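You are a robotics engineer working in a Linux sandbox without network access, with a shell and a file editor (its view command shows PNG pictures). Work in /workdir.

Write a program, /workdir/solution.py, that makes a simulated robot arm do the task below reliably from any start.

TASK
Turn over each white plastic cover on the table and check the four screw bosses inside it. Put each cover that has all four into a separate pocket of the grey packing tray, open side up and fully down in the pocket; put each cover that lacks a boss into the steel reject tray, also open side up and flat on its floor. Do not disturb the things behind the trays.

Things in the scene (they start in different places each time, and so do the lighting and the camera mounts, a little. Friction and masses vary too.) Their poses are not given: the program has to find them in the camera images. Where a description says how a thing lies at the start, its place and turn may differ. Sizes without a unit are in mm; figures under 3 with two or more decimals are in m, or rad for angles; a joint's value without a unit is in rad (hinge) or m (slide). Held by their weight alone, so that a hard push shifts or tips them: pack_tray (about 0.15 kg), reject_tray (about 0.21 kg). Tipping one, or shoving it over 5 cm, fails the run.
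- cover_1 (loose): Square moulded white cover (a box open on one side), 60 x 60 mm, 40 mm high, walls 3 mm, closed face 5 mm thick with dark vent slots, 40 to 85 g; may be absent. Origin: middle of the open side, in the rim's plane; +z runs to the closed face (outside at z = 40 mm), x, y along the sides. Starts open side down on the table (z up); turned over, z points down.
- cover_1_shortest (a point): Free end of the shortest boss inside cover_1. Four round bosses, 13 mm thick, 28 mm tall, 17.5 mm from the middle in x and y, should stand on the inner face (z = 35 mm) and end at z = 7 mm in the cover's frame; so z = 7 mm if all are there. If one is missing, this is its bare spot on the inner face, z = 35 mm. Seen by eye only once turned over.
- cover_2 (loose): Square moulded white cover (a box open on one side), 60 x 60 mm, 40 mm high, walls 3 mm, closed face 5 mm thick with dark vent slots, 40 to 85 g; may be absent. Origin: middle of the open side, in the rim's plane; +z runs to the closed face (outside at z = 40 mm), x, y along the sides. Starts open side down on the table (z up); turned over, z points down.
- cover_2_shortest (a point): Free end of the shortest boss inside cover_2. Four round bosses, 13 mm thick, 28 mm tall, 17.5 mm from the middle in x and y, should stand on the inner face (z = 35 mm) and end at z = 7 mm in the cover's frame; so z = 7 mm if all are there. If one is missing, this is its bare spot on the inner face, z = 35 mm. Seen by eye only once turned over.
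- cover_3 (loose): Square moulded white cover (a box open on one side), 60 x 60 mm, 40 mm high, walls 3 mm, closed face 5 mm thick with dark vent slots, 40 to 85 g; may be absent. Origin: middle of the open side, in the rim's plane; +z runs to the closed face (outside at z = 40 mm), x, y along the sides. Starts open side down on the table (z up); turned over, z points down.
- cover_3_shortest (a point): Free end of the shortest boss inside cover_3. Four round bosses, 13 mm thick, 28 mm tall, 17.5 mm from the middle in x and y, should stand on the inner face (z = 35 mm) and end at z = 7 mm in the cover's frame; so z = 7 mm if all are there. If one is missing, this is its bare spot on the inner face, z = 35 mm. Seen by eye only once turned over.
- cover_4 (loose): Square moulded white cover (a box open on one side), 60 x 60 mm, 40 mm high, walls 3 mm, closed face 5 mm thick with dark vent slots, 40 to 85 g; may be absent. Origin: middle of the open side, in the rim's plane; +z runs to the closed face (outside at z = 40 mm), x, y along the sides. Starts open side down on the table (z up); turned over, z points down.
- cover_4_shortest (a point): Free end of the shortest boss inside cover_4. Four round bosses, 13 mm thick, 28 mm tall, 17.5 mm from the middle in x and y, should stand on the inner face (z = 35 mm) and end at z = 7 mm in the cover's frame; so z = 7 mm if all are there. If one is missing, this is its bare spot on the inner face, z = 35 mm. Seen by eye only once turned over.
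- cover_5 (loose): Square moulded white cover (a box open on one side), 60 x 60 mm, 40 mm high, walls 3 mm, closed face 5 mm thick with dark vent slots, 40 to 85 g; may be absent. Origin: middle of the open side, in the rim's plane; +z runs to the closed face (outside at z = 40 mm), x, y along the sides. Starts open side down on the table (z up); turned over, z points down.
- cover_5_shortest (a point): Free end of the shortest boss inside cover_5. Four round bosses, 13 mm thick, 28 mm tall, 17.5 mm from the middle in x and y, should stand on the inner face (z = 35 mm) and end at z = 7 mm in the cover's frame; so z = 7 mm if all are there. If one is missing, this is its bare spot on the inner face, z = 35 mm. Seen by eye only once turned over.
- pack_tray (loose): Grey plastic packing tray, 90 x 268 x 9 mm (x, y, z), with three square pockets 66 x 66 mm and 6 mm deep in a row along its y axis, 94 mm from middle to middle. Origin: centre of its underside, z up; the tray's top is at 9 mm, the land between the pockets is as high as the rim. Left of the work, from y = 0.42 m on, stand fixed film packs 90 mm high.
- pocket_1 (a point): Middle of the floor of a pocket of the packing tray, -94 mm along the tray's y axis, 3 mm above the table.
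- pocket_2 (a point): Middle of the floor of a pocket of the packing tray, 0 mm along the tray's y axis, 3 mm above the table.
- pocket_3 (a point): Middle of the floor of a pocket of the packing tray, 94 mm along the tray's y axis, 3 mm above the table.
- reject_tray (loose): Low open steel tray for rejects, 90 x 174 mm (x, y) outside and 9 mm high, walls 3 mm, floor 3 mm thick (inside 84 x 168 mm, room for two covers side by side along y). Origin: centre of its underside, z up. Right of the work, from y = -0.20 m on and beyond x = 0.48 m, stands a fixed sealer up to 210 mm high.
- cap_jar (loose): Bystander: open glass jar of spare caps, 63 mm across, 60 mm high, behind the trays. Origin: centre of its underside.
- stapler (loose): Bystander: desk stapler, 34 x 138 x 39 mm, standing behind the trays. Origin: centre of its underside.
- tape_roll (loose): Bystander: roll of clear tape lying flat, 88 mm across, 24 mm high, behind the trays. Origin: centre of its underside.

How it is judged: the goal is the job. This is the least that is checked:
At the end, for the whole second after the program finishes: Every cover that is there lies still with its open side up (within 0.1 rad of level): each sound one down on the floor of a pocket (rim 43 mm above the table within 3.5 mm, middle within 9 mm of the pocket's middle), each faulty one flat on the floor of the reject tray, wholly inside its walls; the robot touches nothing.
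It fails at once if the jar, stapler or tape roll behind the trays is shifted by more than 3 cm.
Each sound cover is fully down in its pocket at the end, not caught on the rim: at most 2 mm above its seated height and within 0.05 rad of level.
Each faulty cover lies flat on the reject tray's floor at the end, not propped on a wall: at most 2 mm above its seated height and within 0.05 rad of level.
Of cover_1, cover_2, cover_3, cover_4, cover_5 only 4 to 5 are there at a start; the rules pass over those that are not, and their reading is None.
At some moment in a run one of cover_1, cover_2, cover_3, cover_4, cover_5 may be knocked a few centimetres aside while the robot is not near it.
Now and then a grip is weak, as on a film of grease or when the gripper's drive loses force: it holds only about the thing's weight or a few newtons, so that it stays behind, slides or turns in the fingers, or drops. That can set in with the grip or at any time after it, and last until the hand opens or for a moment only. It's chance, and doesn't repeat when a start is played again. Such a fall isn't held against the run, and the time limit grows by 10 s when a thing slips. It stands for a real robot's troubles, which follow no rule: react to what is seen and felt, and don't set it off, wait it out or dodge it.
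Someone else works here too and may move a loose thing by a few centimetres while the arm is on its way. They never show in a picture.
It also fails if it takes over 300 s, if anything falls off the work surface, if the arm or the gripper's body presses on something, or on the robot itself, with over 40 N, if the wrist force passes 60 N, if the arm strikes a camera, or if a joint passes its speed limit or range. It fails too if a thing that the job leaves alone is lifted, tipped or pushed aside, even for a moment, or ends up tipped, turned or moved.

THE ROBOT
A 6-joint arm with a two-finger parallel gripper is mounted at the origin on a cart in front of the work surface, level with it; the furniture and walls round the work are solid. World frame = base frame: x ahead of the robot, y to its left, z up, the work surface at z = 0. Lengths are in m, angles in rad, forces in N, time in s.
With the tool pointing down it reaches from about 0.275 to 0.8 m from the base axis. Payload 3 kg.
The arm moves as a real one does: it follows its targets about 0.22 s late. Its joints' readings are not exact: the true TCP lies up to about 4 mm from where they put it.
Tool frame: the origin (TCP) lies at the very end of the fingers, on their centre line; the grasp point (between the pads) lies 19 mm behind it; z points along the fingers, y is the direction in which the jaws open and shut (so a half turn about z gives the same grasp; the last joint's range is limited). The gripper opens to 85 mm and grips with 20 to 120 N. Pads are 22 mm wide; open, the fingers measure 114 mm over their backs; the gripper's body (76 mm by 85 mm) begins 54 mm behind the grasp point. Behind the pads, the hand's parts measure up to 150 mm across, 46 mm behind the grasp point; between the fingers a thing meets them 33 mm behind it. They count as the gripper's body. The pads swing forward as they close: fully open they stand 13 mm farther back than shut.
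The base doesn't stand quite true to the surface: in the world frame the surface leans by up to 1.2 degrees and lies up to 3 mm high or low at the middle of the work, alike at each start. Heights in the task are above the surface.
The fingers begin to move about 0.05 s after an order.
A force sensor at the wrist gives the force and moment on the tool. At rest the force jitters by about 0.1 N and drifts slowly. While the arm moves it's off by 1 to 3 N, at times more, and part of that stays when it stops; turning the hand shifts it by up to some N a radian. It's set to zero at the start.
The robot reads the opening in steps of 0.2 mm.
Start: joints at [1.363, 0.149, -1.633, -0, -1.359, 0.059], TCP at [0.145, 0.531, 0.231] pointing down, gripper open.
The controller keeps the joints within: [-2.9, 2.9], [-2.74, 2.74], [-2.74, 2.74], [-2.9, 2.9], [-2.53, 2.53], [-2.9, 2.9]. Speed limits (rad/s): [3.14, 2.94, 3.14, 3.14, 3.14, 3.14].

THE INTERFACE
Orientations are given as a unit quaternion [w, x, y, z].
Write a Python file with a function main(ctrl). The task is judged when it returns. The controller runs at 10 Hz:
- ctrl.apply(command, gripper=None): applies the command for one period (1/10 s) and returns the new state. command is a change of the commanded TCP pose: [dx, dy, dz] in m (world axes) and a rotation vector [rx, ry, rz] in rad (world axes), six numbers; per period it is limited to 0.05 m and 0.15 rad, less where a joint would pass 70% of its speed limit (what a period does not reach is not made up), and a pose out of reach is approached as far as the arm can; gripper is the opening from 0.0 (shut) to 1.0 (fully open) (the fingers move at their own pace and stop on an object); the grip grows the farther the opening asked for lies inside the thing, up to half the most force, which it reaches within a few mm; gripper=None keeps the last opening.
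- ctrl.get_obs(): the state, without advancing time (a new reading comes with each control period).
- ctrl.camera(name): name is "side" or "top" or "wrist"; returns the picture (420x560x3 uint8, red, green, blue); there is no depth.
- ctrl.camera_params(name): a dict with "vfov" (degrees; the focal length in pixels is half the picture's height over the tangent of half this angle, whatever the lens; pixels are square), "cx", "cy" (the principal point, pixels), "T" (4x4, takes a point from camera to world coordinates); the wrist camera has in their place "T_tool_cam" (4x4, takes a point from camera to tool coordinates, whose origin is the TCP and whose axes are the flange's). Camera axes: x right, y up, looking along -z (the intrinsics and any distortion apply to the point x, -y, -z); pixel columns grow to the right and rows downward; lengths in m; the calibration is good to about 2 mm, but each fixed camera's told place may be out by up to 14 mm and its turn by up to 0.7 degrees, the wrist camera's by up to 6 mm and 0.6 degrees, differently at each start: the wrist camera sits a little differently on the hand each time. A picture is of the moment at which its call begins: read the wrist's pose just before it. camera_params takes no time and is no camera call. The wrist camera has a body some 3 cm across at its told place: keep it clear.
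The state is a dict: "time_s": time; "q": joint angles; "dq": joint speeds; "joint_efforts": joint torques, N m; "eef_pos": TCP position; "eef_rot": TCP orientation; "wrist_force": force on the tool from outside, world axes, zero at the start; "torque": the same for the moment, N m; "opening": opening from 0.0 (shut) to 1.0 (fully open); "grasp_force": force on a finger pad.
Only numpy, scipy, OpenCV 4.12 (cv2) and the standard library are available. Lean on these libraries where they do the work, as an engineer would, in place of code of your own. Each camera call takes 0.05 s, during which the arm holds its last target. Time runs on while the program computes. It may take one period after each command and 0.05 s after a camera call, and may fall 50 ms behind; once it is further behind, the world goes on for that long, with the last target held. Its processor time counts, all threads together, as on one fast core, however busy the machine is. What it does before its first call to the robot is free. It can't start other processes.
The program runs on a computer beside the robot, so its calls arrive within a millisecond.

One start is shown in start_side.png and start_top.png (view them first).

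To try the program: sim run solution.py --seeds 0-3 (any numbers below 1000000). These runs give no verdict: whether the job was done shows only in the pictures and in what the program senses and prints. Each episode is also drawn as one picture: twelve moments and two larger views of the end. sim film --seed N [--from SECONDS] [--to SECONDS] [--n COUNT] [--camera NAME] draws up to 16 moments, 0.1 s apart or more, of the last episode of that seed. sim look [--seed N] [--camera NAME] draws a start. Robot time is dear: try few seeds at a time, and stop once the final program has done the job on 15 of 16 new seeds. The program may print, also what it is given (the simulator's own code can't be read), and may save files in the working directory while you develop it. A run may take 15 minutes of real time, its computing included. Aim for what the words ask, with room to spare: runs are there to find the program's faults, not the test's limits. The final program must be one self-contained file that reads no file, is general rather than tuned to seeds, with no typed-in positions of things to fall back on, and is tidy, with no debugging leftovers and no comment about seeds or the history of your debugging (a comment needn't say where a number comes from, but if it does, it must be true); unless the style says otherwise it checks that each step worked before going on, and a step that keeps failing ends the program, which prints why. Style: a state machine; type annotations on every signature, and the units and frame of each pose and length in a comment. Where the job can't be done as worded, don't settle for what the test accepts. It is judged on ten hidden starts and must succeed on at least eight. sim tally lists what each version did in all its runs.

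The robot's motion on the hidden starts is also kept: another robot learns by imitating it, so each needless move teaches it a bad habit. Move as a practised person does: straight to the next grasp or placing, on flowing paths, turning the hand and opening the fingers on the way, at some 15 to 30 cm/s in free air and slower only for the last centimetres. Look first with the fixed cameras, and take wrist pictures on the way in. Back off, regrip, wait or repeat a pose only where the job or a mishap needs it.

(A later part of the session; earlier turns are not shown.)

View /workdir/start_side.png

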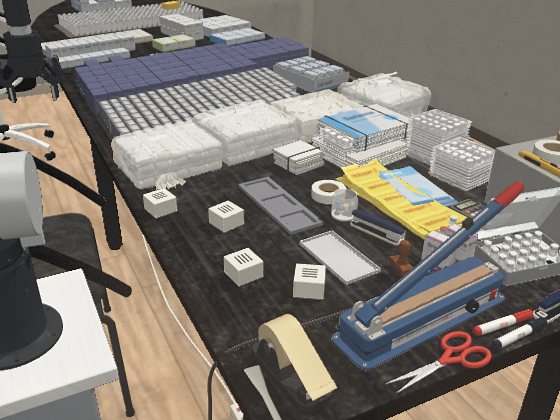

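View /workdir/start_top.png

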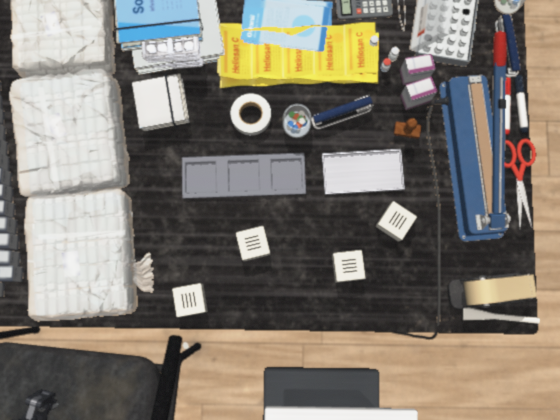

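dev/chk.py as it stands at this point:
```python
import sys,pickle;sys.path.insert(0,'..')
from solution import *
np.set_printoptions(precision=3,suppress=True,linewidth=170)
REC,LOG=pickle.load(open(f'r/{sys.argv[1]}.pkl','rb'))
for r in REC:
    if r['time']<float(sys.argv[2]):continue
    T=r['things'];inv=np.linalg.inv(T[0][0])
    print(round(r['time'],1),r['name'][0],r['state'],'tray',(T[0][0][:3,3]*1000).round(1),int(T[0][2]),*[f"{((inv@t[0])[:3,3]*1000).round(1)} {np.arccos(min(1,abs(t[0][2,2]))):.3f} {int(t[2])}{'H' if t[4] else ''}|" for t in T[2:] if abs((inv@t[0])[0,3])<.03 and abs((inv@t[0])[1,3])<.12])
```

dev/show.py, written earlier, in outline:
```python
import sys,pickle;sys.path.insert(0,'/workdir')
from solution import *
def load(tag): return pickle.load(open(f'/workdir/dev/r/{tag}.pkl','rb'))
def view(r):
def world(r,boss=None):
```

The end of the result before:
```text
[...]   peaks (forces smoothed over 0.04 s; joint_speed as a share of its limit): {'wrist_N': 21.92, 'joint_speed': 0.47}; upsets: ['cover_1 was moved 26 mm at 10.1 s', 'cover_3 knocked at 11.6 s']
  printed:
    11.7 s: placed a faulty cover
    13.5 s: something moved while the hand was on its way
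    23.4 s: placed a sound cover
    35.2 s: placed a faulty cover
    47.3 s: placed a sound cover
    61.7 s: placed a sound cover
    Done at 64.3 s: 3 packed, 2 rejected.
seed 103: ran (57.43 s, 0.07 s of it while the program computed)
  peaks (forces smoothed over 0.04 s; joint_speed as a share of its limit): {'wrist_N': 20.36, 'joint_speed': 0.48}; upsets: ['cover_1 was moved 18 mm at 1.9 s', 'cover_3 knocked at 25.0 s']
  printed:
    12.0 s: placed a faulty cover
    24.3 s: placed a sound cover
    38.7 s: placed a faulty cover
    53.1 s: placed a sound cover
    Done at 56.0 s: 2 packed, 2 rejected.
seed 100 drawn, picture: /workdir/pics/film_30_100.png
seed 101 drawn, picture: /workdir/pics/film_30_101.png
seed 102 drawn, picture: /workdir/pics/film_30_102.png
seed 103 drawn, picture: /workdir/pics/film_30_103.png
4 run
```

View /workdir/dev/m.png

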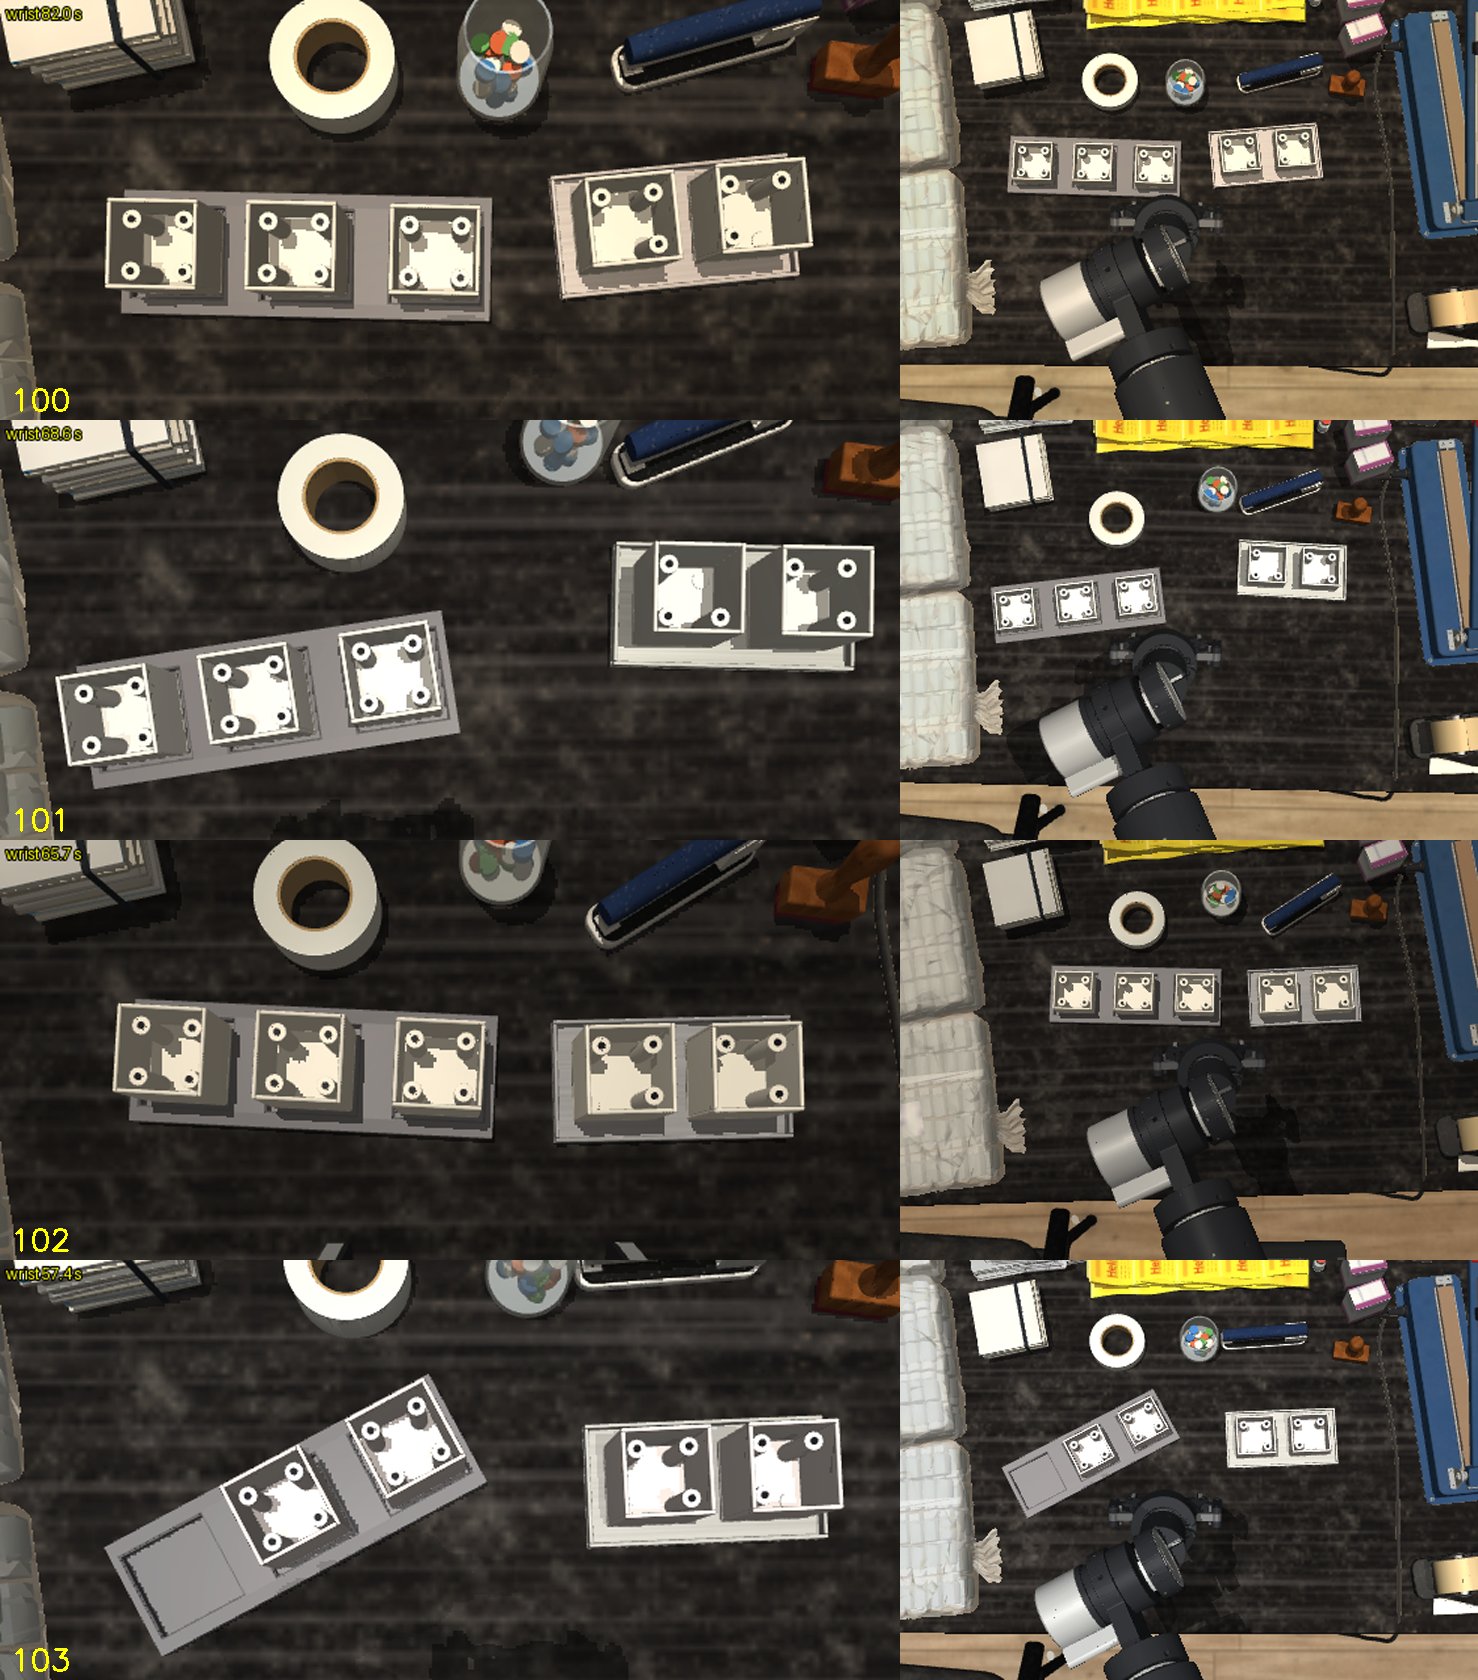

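```bash
cd /workdir && sim film --seed 103 --from 22.5 --to 28 --n 12 --camera top; sim film --seed 100 --from 4 --to 19 --n 16 --camera wrist
```

```text
picture: /workdir/pics/part_0_103.png
picture: /workdir/pics/part_1_100.png
```

View /workdir/pics/part_0_103.png

View /workdir/pics/part_1_100.png

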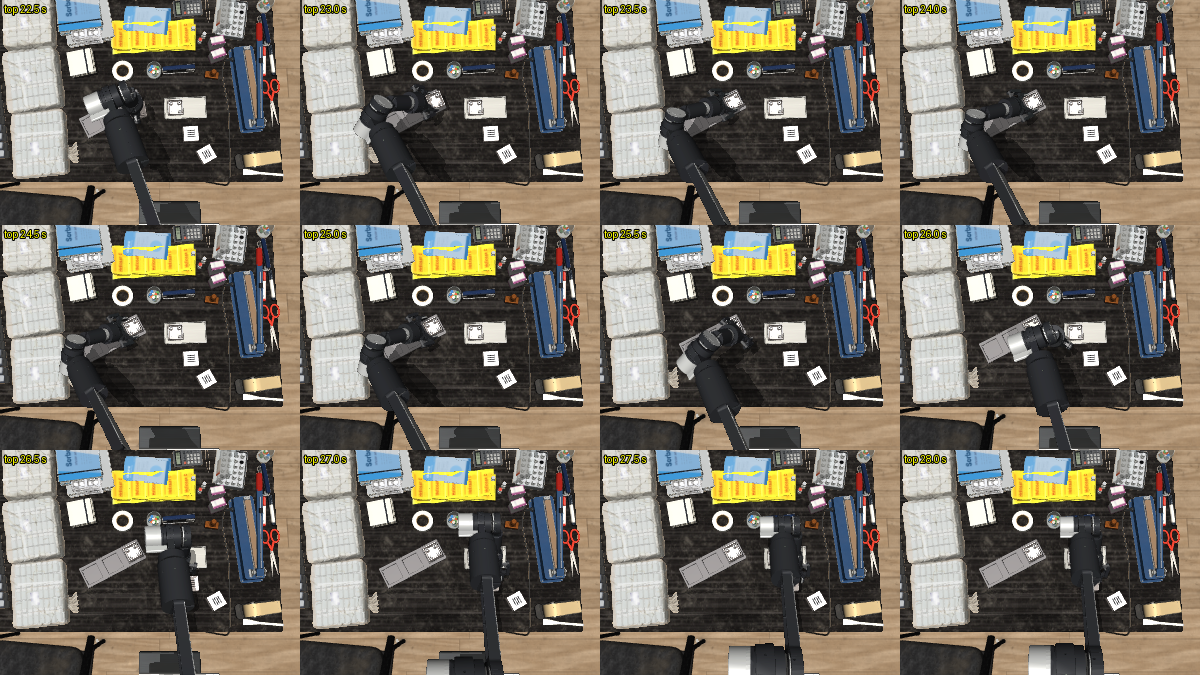

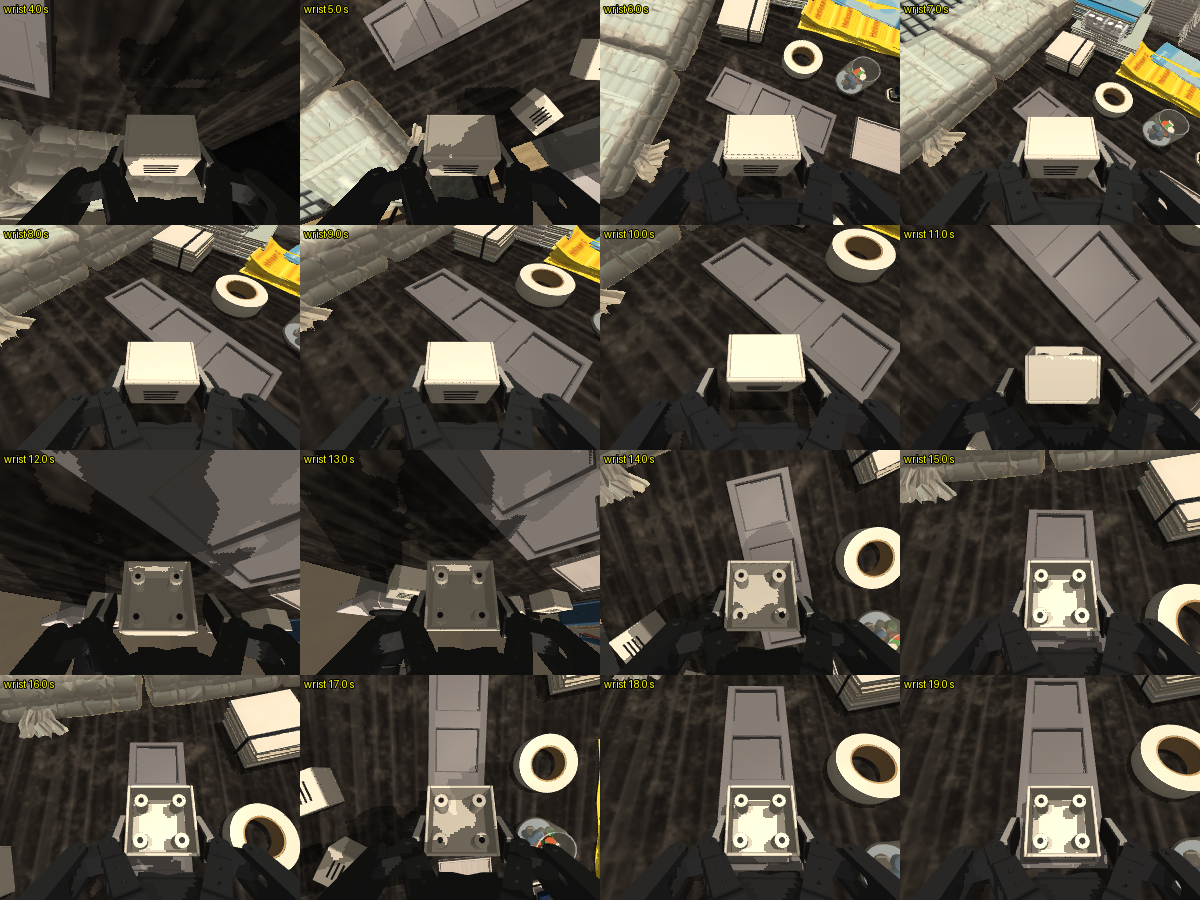

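```bash
cd /workdir && sim run test.py --seeds 100 2>&1 | cut -c1-220; cat dev/lg.py
```

```text
seed 100: ran (77.75 s, 1.0 s of it while the program computed)
  peaks (forces smoothed over 0.04 s; joint_speed as a share of its limit): {'wrist_N': 14.97, 'joint_speed': 0.48}; upsets: ['cover_5 knocked at 8.7 s']
  printed:
    12.2 s: placed a sound cover
       [12.4 reset part 3 held=False d=[ 33.  13.  -0.   0.  -0. -24.] CLOSED_UP]
    23.7 s: placed a sound cover
    35.4 s: placed a faulty cover
    51.3 s: the cover did not go into its seat (blocked)
    55.6 s: the cover did not go into its seat (blocked)
    59.0 s: placed a sound cover
       [69.9 reset part 3 held=True d=[   1.   -0.   -3.    2. -143.   -5.] CLOSED_UP]
    73.2 s: placed a faulty cover
    DONE 75.4833
       True 12 [ 0  0 12] in tray mm [  1.8 -94.3  18.1] yaw 0.002 tilt 0.0 released [  0.2 -93.8  18.3] 0.001 6.0
       False 16 [ 0 16  0] in tray mm [  2.5 -42.4  18.7] yaw -0.021 tilt 0.004 released [  0.4 -41.9  18.7] 0.003 6.0
       False 21 [ 1 20  0] in tray mm [ 3.1 42.  18.1] yaw -0.009 tilt 0.003 released [ 0.2 42.2 18.5] 0.007 6.0
       True 42 [ 0  0 42] in tray mm [-0.7 95.1 18.1] yaw 0.003 tilt 0.002 released [ 0.1 94.3 18. ] 0.001 -0.0
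       True 12 [ 0  0 12] in tray mm [ 0.6  0.2 18. ] yaw -0.001 tilt 0.002 released [ 0.1  0.3 18.7] 0.003 -0.0
       cpu 0.036 0.251 gaps []
       tag 3490_1427
seed 100 drawn, picture: /workdir/pics/film_31_100.png
1 run
from show import *
REC,LOG=load(sys.argv[1])
for l in LOG:
    o=l[2]
    if float(sys.argv[2])<o['time_s']<float(sys.argv[3]): print(l[0],round(o['time_s'],2),'cmd',(l[4][:3]*1000).round(1),np.degrees(l[4][3:]).round(1),'act',(hands_of(link_poses(o['q'])[6])[:3]*1000).round(1),round(o['opening']*85,1),round(o['grasp_force']),o['wrist_force'].round(1))
```

```bash
cd /workdir/dev && export OPENBLAS_NUM_THREADS=1 && python3 chk.py 3490_1427 0 | awk '$1<13 || ($1>44 && $1<61)' | cut -c1-200; python3 lg.py 3490_1427 50 56; python3 show.py 3490_1427 48.5 49.2 49.7 52.5 53 53.8 56.5 57 57.6
```

View /workdir/dev/m.png

```text
0.0 t survey tray [609.6 236.1   4.5] 0
0.4 w reach tray [609.6 236.1   4.5] 0
0.7 w reach tray [609.6 236.1   4.5] 0
1.1 w reach tray [609.6 236.1   4.5] 0
1.4 w reach tray [609.6 236.1   4.5] 0
1.8 w reach tray [609.6 236.1   4.5] 0
2.0 w reach tray [609.6 236.1   4.5] 0
2.3 w reach tray [611.2 251.8   4.5] 0
2.5 w reach tray [612.1 253.3   4.5] 0
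2.8 w reach tray [613.5 255.5   4.5] 1
3.0 w reach tray [614.1 256.6   4.6] 1
3.7 w stand tray [613.  255.6   4.6] 0
4.2 w stand tray [613.1 256.4   4.6] 1
4.4 w stand tray [612.8 257.3   4.6] 1
4.7 w stand tray [611.4 258.6   4.6] 1
4.9 w stand tray [611.3 259.2   4.6] 1
5.2 w stand tray [611.2 259.    4.6] 1
5.4 w stand tray [611.3 258.4   4.7] 0
6.8 w reach tray [612.8 257.9   4.7] 0
7.0 w reach tray [612.3 261.3   4.8] 1
7.3 w reach tray [612.5 261.3   4.8] 1
7.5 w reach tray [612.7 261.1   4.8] 1
7.8 w reach tray [613.  260.9   4.8] 1
8.0 w reach tray [613.5 260.8   4.7] 1
8.3 w reach tray [614.1 260.9   4.8] 1
8.5 w reach tray [614.6 260.9   4.8] 1
9.2 w place tray [614.7 260.9   4.8] 1
9.5 w place tray [614.9 260.5   4.8] 1
9.9 w place tray [615.1 260.4   4.8] 1
10.1 w place tray [615.2 259.4   4.8] 1
10.4 w place tray [615.2 259.4   4.8] 0
10.6 w place tray [615.4 259.    4.8] 1 [-16.7  -8.1 103.6] 0.313 1H|
10.9 w place tray [615.4 259.4   4.8] 1 [-3.1 -4.6 86.8] 0.098 1H|
11.1 w place tray [615.4 259.8   4.9] 1 [ 0.9 -3.3 66.2] 0.023 1H|
12.4 t place tray [615.5 259.1   4.8] 0 [-0.1  0.9 18.2] 0.000 0|
12.6 w reach tray [615.5 259.3   4.8] 1 [ 0.3  1.  18.1] 0.001 1|
44.3 w reach tray [615.1 257.5   4.8] 1 [  1.8 -93.2  18.4] 0.001 0| [ 0.5  1.7 18.1] 0.001 0|
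44.5 w reach tray [615.  257.4   4.8] 1 [  1.9 -93.1  18.4] 0.001 0| [ 0.5  1.8 18.1] 0.001 0|
44.8 w reach tray [615.  257.4   4.8] 1 [  1.9 -93.1  18.4] 0.001 0| [ 0.6  1.9 18.1] 0.001 0|
45.0 w reach tray [614.9 257.4   4.8] 1 [  1.9 -93.   18.4] 0.001 0| [ 0.6  1.9 18.1] 0.001 0|
45.3 w reach tray [614.9 257.4   4.8] 0 [  1.9 -93.   18.4] 0.001 0| [ 0.6  1.9 18.1] 0.001 0|
46.1 w place tray [614.9 257.4   4.8] 0 [  1.9 -93.   18.4] 0.001 0| [ 0.6  1.9 18.1] 0.001 0|
46.4 w place tray [614.9 257.5   4.8] 1 [  1.7 -93.1  18.4] 0.001 0| [ 0.7  1.8 18.1] 0.001 0|
46.8 w place tray [615.  257.8   4.8] 1 [  1.4 -93.4  18.4] 0.001 0| [ 0.6  1.5 18.1] 0.002 0|
47.1 w place tray [615.1 258.    4.8] 1 [  1.2 -93.7  18.4] 0.001 0| [ 0.9  1.5 18.1] 0.002 1|
47.5 w place tray [615.4 258.4   4.8] 1 [  0.8 -94.   18.4] 0.001 0| [ 0.6  1.2 18.1] 0.002 0|
47.8 w place tray [617.2 264.    4.8] 1 [ -2.7 -99.6  18.4] 0.001 0| [-1.2 -4.4 18.1] 0.002 0|
48.2 w place tray [617.3 263.2   4.8] 1 [ -2.5 -98.8  18.4] 0.001 0| [-1.2 -3.6 18.1] 0.002 0|
48.4 w place tray [617.5 262.6   4.8] 1 [ -2.5 -98.2  18.4] 0.001 0| [-27.1  45.1 106.7] 0.276 1H| [-1.5 -3.  18.1] 0.002 0|
48.7 w place tray [617.4 262.2   4.8] 1 [ -2.3 -97.9  18.4] 0.001 0| [-15.1  68.  105.5] 0.166 1H| [-1.4 -2.7 18.1] 0.002 0|
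48.9 w place tray [617.4 262.2   4.8] 0 [ -2.3 -97.9  18.4] 0.001 0| [-4.9 88.3 89.9] 0.061 1H| [-1.4 -2.7 18.1] 0.002 0|
49.2 w place tray [617.4 262.2   4.8] 0 [ -2.3 -97.9  18.4] 0.001 0| [-1.1 96.6 53.9] 0.013 1H| [-1.4 -2.7 18.1] 0.002 0|
50.1 w place tray [617.4 262.2   4.8] 0 [ -2.3 -97.9  18.4] 0.001 0| [ 0.6 94.9 23. ] 0.004 1H| [-1.4 -2.7 18.1] 0.002 0|
50.4 w place tray [617.4 262.2   4.8] 0 [ -2.3 -97.9  18.4] 0.001 0| [ 1.3 94.1 38.2] 0.005 1H| [-1.4 -2.7 18.1] 0.002 0|
50.6 w place tray [617.4 262.2   4.8] 0 [ -2.3 -97.9  18.4] 0.001 0| [ 2.9 82.4 78.9] 0.046 1H| [-1.4 -2.7 18.1] 0.002 0|
50.9 w place tray [615.9 257.9   4.8] 1 [  0.7 -93.5  18.4] 0.001 0| [  2.5  61.4 104.5] 0.212 1H| [ 0.1  1.7 18. ] 0.002 0|
51.3 w place tray [615.9 257.6   4.8] 1 [  0.7 -93.3  18.4] 0.001 0| [  3.2  15.1 111.4] 0.507 1H| [ 0.1  1.9 18. ] 0.002 0|
51.4 w place tray [615.8 257.8   4.8] 1 [  0.8 -93.4  18.4] 0.001 0| [  3.7  10.9 112.8] 0.537 1H| [ 0.3  1.8 18. ] 0.002 0|
51.7 w place tray [615.8 262.9   4.8] 1 [  0.9 -98.6  18.4] 0.001 0| [  1.5  21.8 113.3] 0.481 1H| [ 0.3 -3.4 18. ] 0.002 0|
51.9 w place tray [615.8 263.8   4.8] 1 [  0.9 -99.4  18.4] 0.001 0| [ -0.3  54.8 111.1] 0.267 1H| [ 0.3 -4.2 18. ] 0.002 0|
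52.2 w place tray [615.8 263.8   4.8] 0 [  0.9 -99.4  18.4] 0.001 0| [ 0.6 86.2 94.2] 0.071 1H| [ 0.3 -4.2 18. ] 0.002 0|
52.4 w place tray [615.8 263.8   4.8] 0 [  0.9 -99.4  18.4] 0.001 0| [ 1.4 97.4 56. ] 0.011 1H| [ 0.3 -4.2 18. ] 0.002 0|
53.4 w place tray [615.8 263.8   4.8] 0 [  0.9 -99.4  18.4] 0.001 0| [ 0.6 94.8 22.8] 0.005 1H| [ 0.3 -4.2 18. ] 0.002 0|
53.6 w place tray [615.8 263.8   4.8] 0 [  0.9 -99.4  18.4] 0.001 0| [ 0.  93.  37.9] 0.007 1H| [ 0.3 -4.2 18. ] 0.002 0|
53.9 w place tray [615.8 263.8   4.8] 0 [  0.9 -99.4  18.4] 0.001 0| [-3.6 78.2 82.6] 0.026 1H| [ 0.3 -4.2 18. ] 0.002 0|
54.1 w place tray [614.1 257.6   4.8] 1 [  3.8 -93.2  18.4] 0.001 0| [-13.7  55.9 116.5] 0.081 1H| [ 1.9  2.  18. ] 0.002 0|
54.4 w place tray [614.3 257.2   4.8] 1 [  3.3 -92.8  18.4] 0.001 0| [-26.3  27.5 134.9] 0.138 1H| [ 1.7  2.4 18. ] 0.002 0|
54.6 w place tray [614.6 257.    4.8] 1 [  2.6 -92.6  18.4] 0.001 0| [ 1.3  2.5 18. ] 0.002 0|
54.9 w place tray [615.  257.    4.8] 1 [  1.7 -93.3  18.5] 0.001 1| [ 0.9  2.3 18. ] 0.002 1|
55.1 w place tray [614.9 256.9   4.8] 1 [  1.7 -93.2  18.5] 0.001 1| [ 0.7  2.2 18.1] 0.002 1|
55.4 w place tray [615.  257.    4.8] 1 [  1.7 -93.3  18.5] 0.001 0| [ 0.7  2.1 18.1] 0.002 0|
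55.6 w place tray [614.9 257.    4.8] 1 [  1.4 -93.2  18.5] 0.000 1| [ 0.6  1.9 18.1] 0.002 1|
55.9 w place tray [614.9 257.4   4.8] 1 [  1.3 -93.   18.5] 0.000 1| [ 0.5  1.8 18.1] 0.002 1|
56.2 w place tray [615.2 262.2   4.8] 1 [ -0.5 -97.7  18.5] 0.000 0| [ 0.2 -2.9 18.1] 0.002 0|
56.6 w place tray [615.5 261.8   4.8] 1 [ -0.  -96.8  18.5] 0.000 1| [ 0.3 -2.9 18.1] 0.002 1|
56.9 w place tray [616.  261.4   4.8] 1 [ -0.4 -96.5  18.5] 0.000 0| [-0.2 -2.6 18.1] 0.002 0|
57.2 w place tray [616.1 261.2   4.8] 1 [ -0.4 -96.2  18.5] 0.000 0| [-29.9  27.2 138.5] 0.135 1H| [-0.2 -2.3 18.1] 0.002 0|
57.4 w place tray [616.1 261.2   4.8] 0 [ -0.4 -96.2  18.5] 0.000 0| [-17.1  56.5 121.8] 0.082 1H| [-0.2 -2.3 18.1] 0.002 0|
57.7 w place tray [616.1 261.2   4.8] 0 [ -0.4 -96.2  18.5] 0.000 0| [-4.6 82.8 91.2] 0.031 1H| [-0.2 -2.3 18.1] 0.002 0|
57.9 w place tray [616.1 261.2   4.8] 0 [ -0.4 -96.2  18.5] 0.000 0| [-1.6 92.5 50.1] 0.010 1H| [-0.2 -2.3 18.1] 0.002 0|
59.2 t place tray [616.1 261.1   4.8] 0 [ -0.4 -96.2  18.5] 0.000 0| [ 0.1 94.4 18.2] 0.000 0| [-0.3 -2.3 18.1] 0.002 0|
59.4 w reach tray [616.1 261.2   4.8] 0 [ -0.4 -96.2  18.5] 0.001 0| [ 0.2 93.9 18. ] 0.001 1| [-0.3 -2.3 18.1] 0.002 0|
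59.8 w reach tray [616.1 261.3   4.8] 1 [ -0.2 -96.2  18.5] 0.000 0| [-0.3 93.3 18.1] 0.001 1| [-0.3 -2.3 18.1] 0.002 0|
60.1 w reach tray [615.4 261.2   4.8] 1 [  0.8 -96.2  18.5] 0.000 0| [ 0.  93.4 18.1] 0.001 0| [ 0.4 -2.3 18.1] 0.002 0|
60.5 w reach tray [615.  261.2   4.8] 1 [  1.5 -96.2  18.4] 0.000 0| [ 0.1 93.4 18.1] 0.001 0| [ 0.8 -2.3 18.1] 0.002 0|
60.8 w reach tray [614.9 261.2   4.8] 1 [  1.7 -96.2  18.5] 0.000 0| [ 0.2 93.4 18.1] 0.001 0| [ 0.9 -2.3 18.1] 0.002 0|
place 50.03 cmd [617.6 346.5  41.8] [ 90.  -40.4   0.1] act [615.3 347.3  36.2] 58.9 67 [-1.6 -0.4  6.8]
place 50.13 cmd [617.6 346.5  41.8] [ 90.  -40.4   0.1] act [615.3 347.3  36.2] 58.9 67 [-1.8 -0.4  6.2]
place 50.28 cmd [617.6 346.4  50.8] [ 90.  -40.4   0.1] act [616.  347.6  40.6] 58.9 66 [ 0.3  1.  -1.1]
place 50.38 cmd [617.6 345.7  68.8] [ 90.  -40.1   0.1] act [615.9 346.5  51.4] 58.9 66 [-0.9  0.3 -1.5]
place 50.53 cmd [617.6 341.9  94.8] [ 90.  -38.6   0. ] act [617.5 341.2  77.5] 58.9 66 [ 1.2 -0.  -2.1]
place 50.63 cmd [617.6 332.7 114.2] [ 90. -35.   0.] act [617.4 335.5  92.7] 58.9 66 [-0.3  1.  -0.3]
place 50.78 cmd [617.6 318.2 125.5] [ 90.  -29.2   0. ] act [617.2 322.9 112.8] 58.9 66 [0.5 0.7 0.7]
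place 50.88 cmd [617.5 300.7 128.9] [ 90.  -22.3   0. ] act [616.7 312.1 119.9] 58.9 66 [-0.5  1.4  0.8]
place 51.03 cmd [617.5 283.3 129.8] [ 90.  -15.4   0. ] act [616.  291.9 124.7] 58.9 66 [ 0.1 -0.3 -2.1]
place 51.13 cmd [617.5 271.7 130. ] [ 90.  -10.8   0. ] act [616.1 281.3 126.4] 58.9 66 [ 1.2  0.3 -0.9]
place 51.28 cmd [617.5 266.2 130. ] [90.  -8.6  0. ] act [616.8 269.4 129.1] 58.9 66 [ 0.3  0.6 -0.3]
place 51.43 cmd [617.5 266.2 130. ] [90.  -8.6  0. ] act [617.1 265.8 130.6] 58.9 66 [-0.3  0.  -0.3]
place 51.58 cmd [617.4 272.4 129.3] [ 89.9 -11.2   0. ] act [615.8 269.1 130.6] 58.9 66 [ 0.1 -0.9  0.4]
place 51.68 cmd [617.4 284.7 127.6] [ 89.8 -16.4   0. ] act [615.2 281.  130.7] 58.9 66 [-0.1  0.2  0.4]
place 51.83 cmd [617.2 302.9 124.7] [ 89.6 -24.1   0. ] act [613.8 299.5 127.3] 58.9 66 [ 1.5 -0.6  1. ]
place 51.93 cmd [617.1 320.5 119.4] [ 89.4 -31.5   0.1] act [613.7 312.1 127. ] 58.9 66 [ 1.1 -1.3 -0.5]
place 52.08 cmd [617.  335.7 105.5] [ 89.2 -36.9   0.1] act [614.3 332.  119.1] 58.9 66 [ 0.3 -0.2  0.1]
place 52.18 cmd [616.9 345.1  85.4] [ 89.1 -39.8   0.1] act [614.9 341.2 108.1] 58.9 66 [-1.  -0.5  0.1]
place 52.33 cmd [617.  346.8  61.7] [ 89.1 -40.4   0.1] act [615.7 349.5  83.5] 58.9 66 [ 1.2  0.2 -0.3]
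place 52.43 cmd [617.  347.3  46.8] [ 89.1 -40.4   0.1] act [615.9 351.6  69.3] 58.9 66 [ 0.2 -0.1  0. ]
place 52.58 cmd [617.  347.3  37.6] [ 89.1 -40.4   0.1] act [615.4 351.1  49.3] 58.9 66 [ 0.1  0.6 -0.2]
place 52.68 cmd [617.  347.3  35.8] [ 89.1 -40.3   0.1] act [614.7 349.8  41.3] 58.9 66 [-0.2  0.  -1. ]
place 52.78 cmd [617.  347.3  35.8] [ 89.1 -40.3   0.1] act [614.8 349.   37.8] 58.9 66 [ 0.5 -0.2 -1. ]
place 52.88 cmd [617.  347.3  35.8] [ 89.1 -40.3   0.1] act [614.9 348.6  36.6] 58.9 66 [ 0.2  0.4 -0.6]
place 52.98 cmd [617.  347.3  35.8] [ 89.1 -40.3   0.1] act [615.  348.6  36.3] 58.9 67 [-0.4 -0.5  3.5]
place 53.08 cmd [617.  347.3  34.9] [ 89.1 -40.3   0.1] act [615.1 348.6  36.1] 58.9 67 [-0.2 -1.8  8.8]
place 53.18 cmd [617.  347.3  34.6] [ 89.1 -40.3   0.1] act [615.1 348.7  36.1] 58.9 67 [-0.9 -2.  10.3]
place 53.28 cmd [617.6 347.9  41.7] [ 89.1 -40.5   0. ] act [615.1 348.7  36. ] 58.9 67 [-0.8 -1.8 10.2]
place 53.38 cmd [617.6 347.9  41.7] [ 89.1 -40.5   0. ] act [615.1 348.7  36. ] 58.9 67 [-1.1 -2.3 10.2]
place 53.53 cmd [617.5 347.6  51.6] [ 88.9 -40.5   0. ] act [615.3 348.8  40.2] 58.9 66 [ 0.3  0.5 -1. ]
place 53.63 cmd [616.4 345.5  71.1] [ 88.  -40.2   0. ] act [614.3 347.1  51.2] 58.9 66 [ 0.   1.1 -2.4]
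place 53.78 cmd [612.8 338.4  98.3] [ 84.8 -39.4   0. ] act [611.8 341.2  79.3] 58.9 66 [-0.5  0.9  0.8]
place 53.88 cmd [606.4 326.1 119.9] [ 79.3 -38.    0. ] act [609.4 332.9  96.1] 58.9 66 [-0.2  0.3 -0.3]
place 54.03 cmd [598.5 310.8 134.9] [ 72.5 -36.2   0. ] act [601.9 316.6 119.6] 58.9 66 [ 1.2 -1.1 -1. ]
place 54.13 cmd [590.9 296.  144.9] [ 65.9 -34.4   0. ] act [596.2 305.9 130.6] 58.9 66 [ 1.7  0.9 -0.5]
place 54.28 cmd [584.1 282.8 152.9] [ 60.  -32.9   0. ] act [586.7 288.7 143.3] 58.9 66 [ 0.   1.4 -1.5]
place 54.38 cmd [577.9 270.7 159.9] [ 54.5 -31.5   0. ] act [581.5 278.9 149.6] 58.9 66 [-0.9 -0.3 -1.2]
place 54.53 cmd [571.9 259.1 166.3] [ 49.4 -30.1   0. ] act [573.5 263.8 158.3] 58.9 66 [-0.2 -0.7 -0.1]
place 54.63 cmd [566.1 247.7 172.5] [ 44.3 -28.8   0. ] act [568.8 254.9 163.4] 58.9 66 [-0.5  0.5 -2.1]
place 54.78 cmd [560.1 236.2 178.6] [ 39.1 -27.4   0. ] act [561.4 240.7 171.2] 58.9 66 [ 0.2 -0.3 -0.1]
place 54.88 cmd [553.9 224.2 184.9] [ 33.7 -26.    0. ] act [558.5 232.3 176.8] 58.9 66 [ 0.6 -0.1  0. ]
place 55.03 cmd [547.2 211.2 191.6] [ 27.9 -24.5   0. ] act [550.7 217.4 185. ] 58.9 66 [-0.3 -0.5 -0.1]
place 55.13 cmd [539.9 196.9 198.8] [ 21.6 -22.8   0. ] act [545.4 207.4 190.3] 58.9 66 [-0.1 -0.3 -1.4]
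place 55.28 cmd [531.8 181.2 206.5] [ 14.5 -21.    0. ] act [536.  189.7 199.5] 58.9 66 [-1.3  0.8 -0.6]
place 55.38 cmd [523.4 164.9 213.7] [  7.2 -19.1   0. ] act [530.1 178.1 205.1] 58.9 66 [-1.8 -0.5 -1.2]
place 55.53 cmd [517.8 154.  218.2] [  2.3 -17.8   0. ] act [520.2 162.2 211.4] 58.9 66 [ 0.1  0.5 -0.3]
place 55.63 cmd [515.1 148.7 220. ] [  0.  -17.2   0. ] act [515.6 156.  213.4] 58.9 66 [-0.5  0.4 -0.1]
place 55.78 cmd [515.1 148.7 220. ] [  0.  -17.2   0. ] act [512.  151.4 214.6] 58.9 66 [-0.3  0.1 -0.6]
place 55.88 cmd [517.9 154.2 218.2] [  2.5 -17.8   0. ] act [512.  151.  214.9] 58.9 66 [-0.5  0.  -0.6]
```

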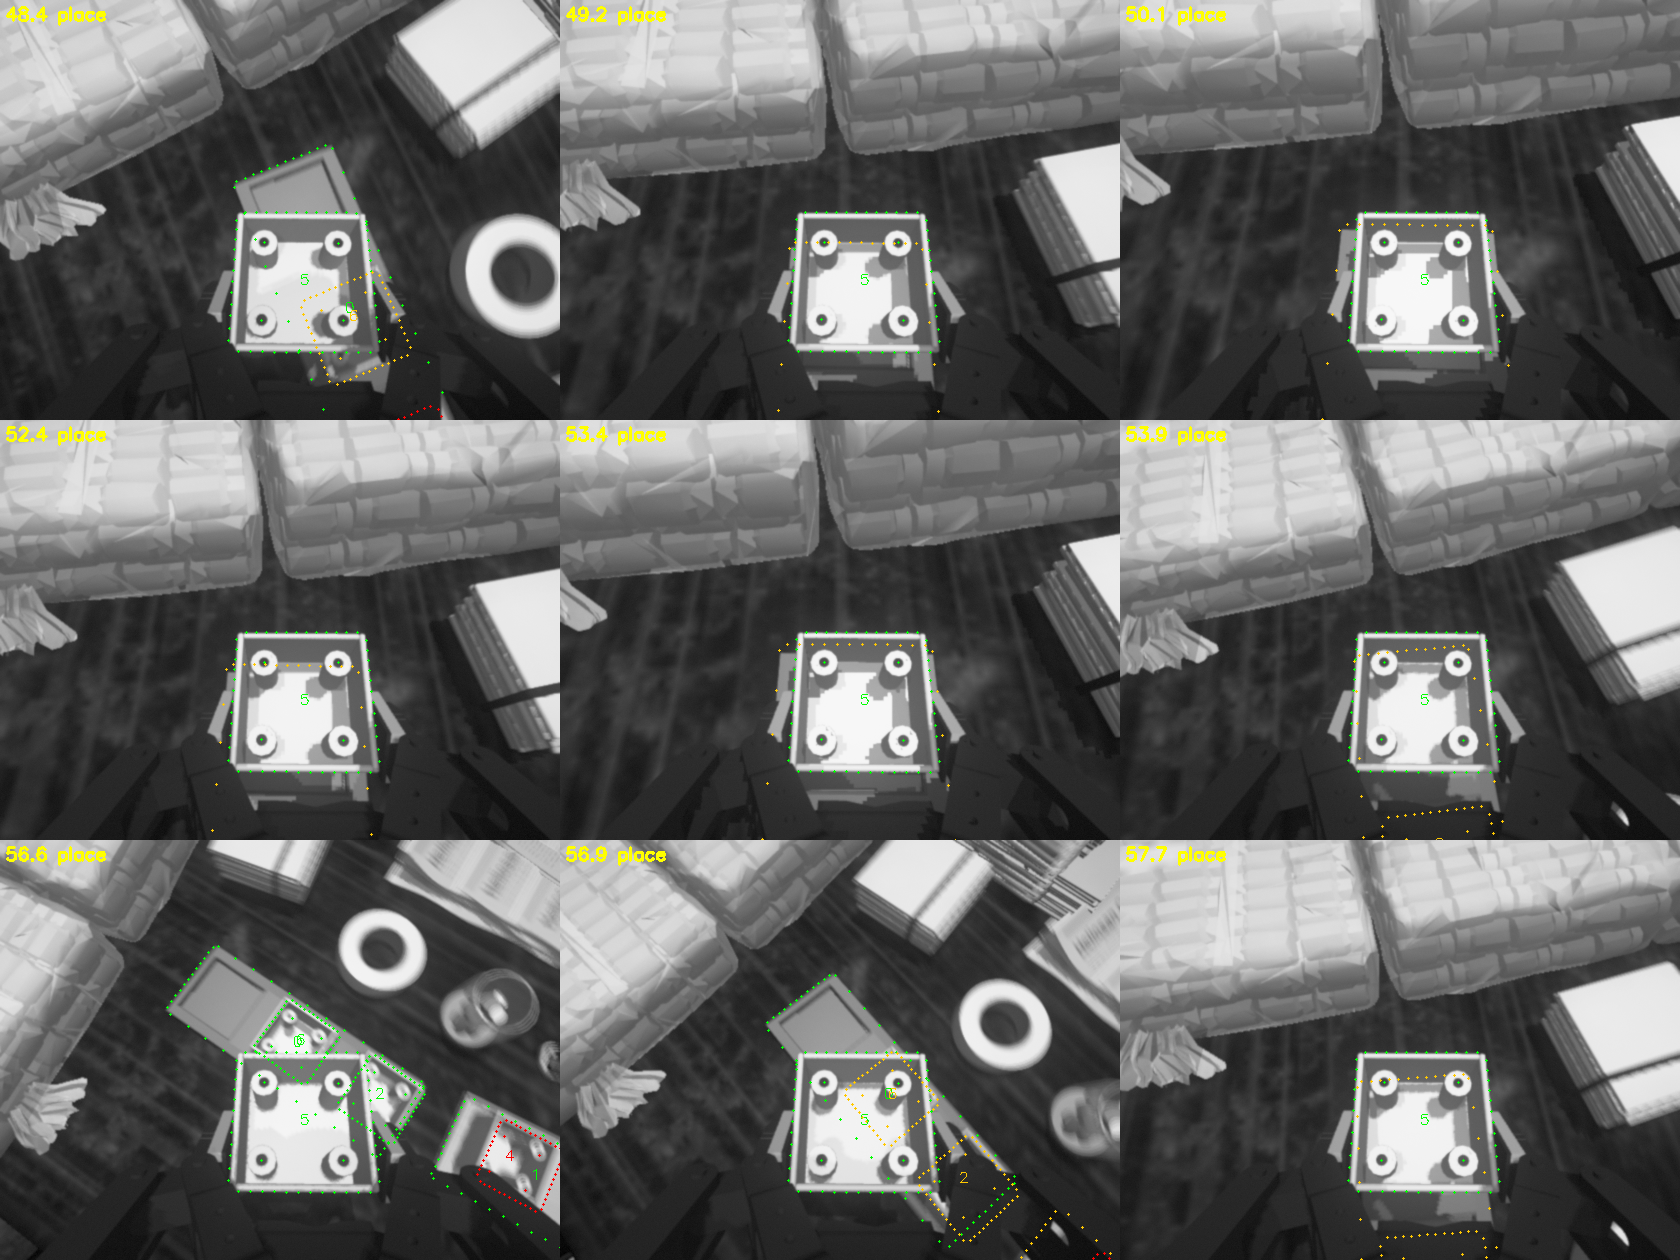

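```bash
cd /workdir/dev && export OPENBLAS_NUM_THREADS=1 && cat > tz.py <<'E'
from show import *
def tz(tag,t,k=0):
    REC,LOG=load(tag);r=min(REC,key=lambda r:abs(r['time']-t));W,w=world(r);v=view(r);th=W.trays[k];W.aim(v,th)
    p,s,_=W.predict(v,th);f=fit_thing(v,th.half,p,s,p,min(.008,3*np.sqrt(np.diag(s)[:2].max())));fr=W.fit_afresh(v,th,p)
    z=1.8;im=cv2.cvtColor(cv2.resize((v.grey*1.5).clip(0,255).astype('u1'),None,fx=z,fy=z,interpolation=cv2.INTER_CUBIC),cv2.COLOR_GRAY2BGR)
    for q,col in((r['things'][k][0],(0,0,255)),(p,(0,255,0))):
        o=outline(v,th.half,q,20)[0];o=o[v.shows(o)]
        for u in v.project(o): cv2.circle(im,tuple(np.rint((u+.5)*z-.5).astype(int)),1,col,-1)
    cv2.putText(im,f"{t} sh{f.shown:.2f} sup{f.support:.2f} hol{f.hollow:.2f} fresh{fr.support:.2f} {(twist_between(p,fr.pose)*1e3).round()[[0,1,5]]}",(5,20),0,.6,(0,255,255),2);return im[:650]
ims=[tz(sys.argv[1],float(t)) for t in sys.argv[2:]]
cv2.imwrite('m.png',np.vstack([np.hstack(ims[i:i+2]) for i in range(0,len(ims),2)]))
E
python3 tz.py 3490_1427 47.5 47.8 50.9 51.7 55.6 56.2
```

View /workdir/dev/m.png

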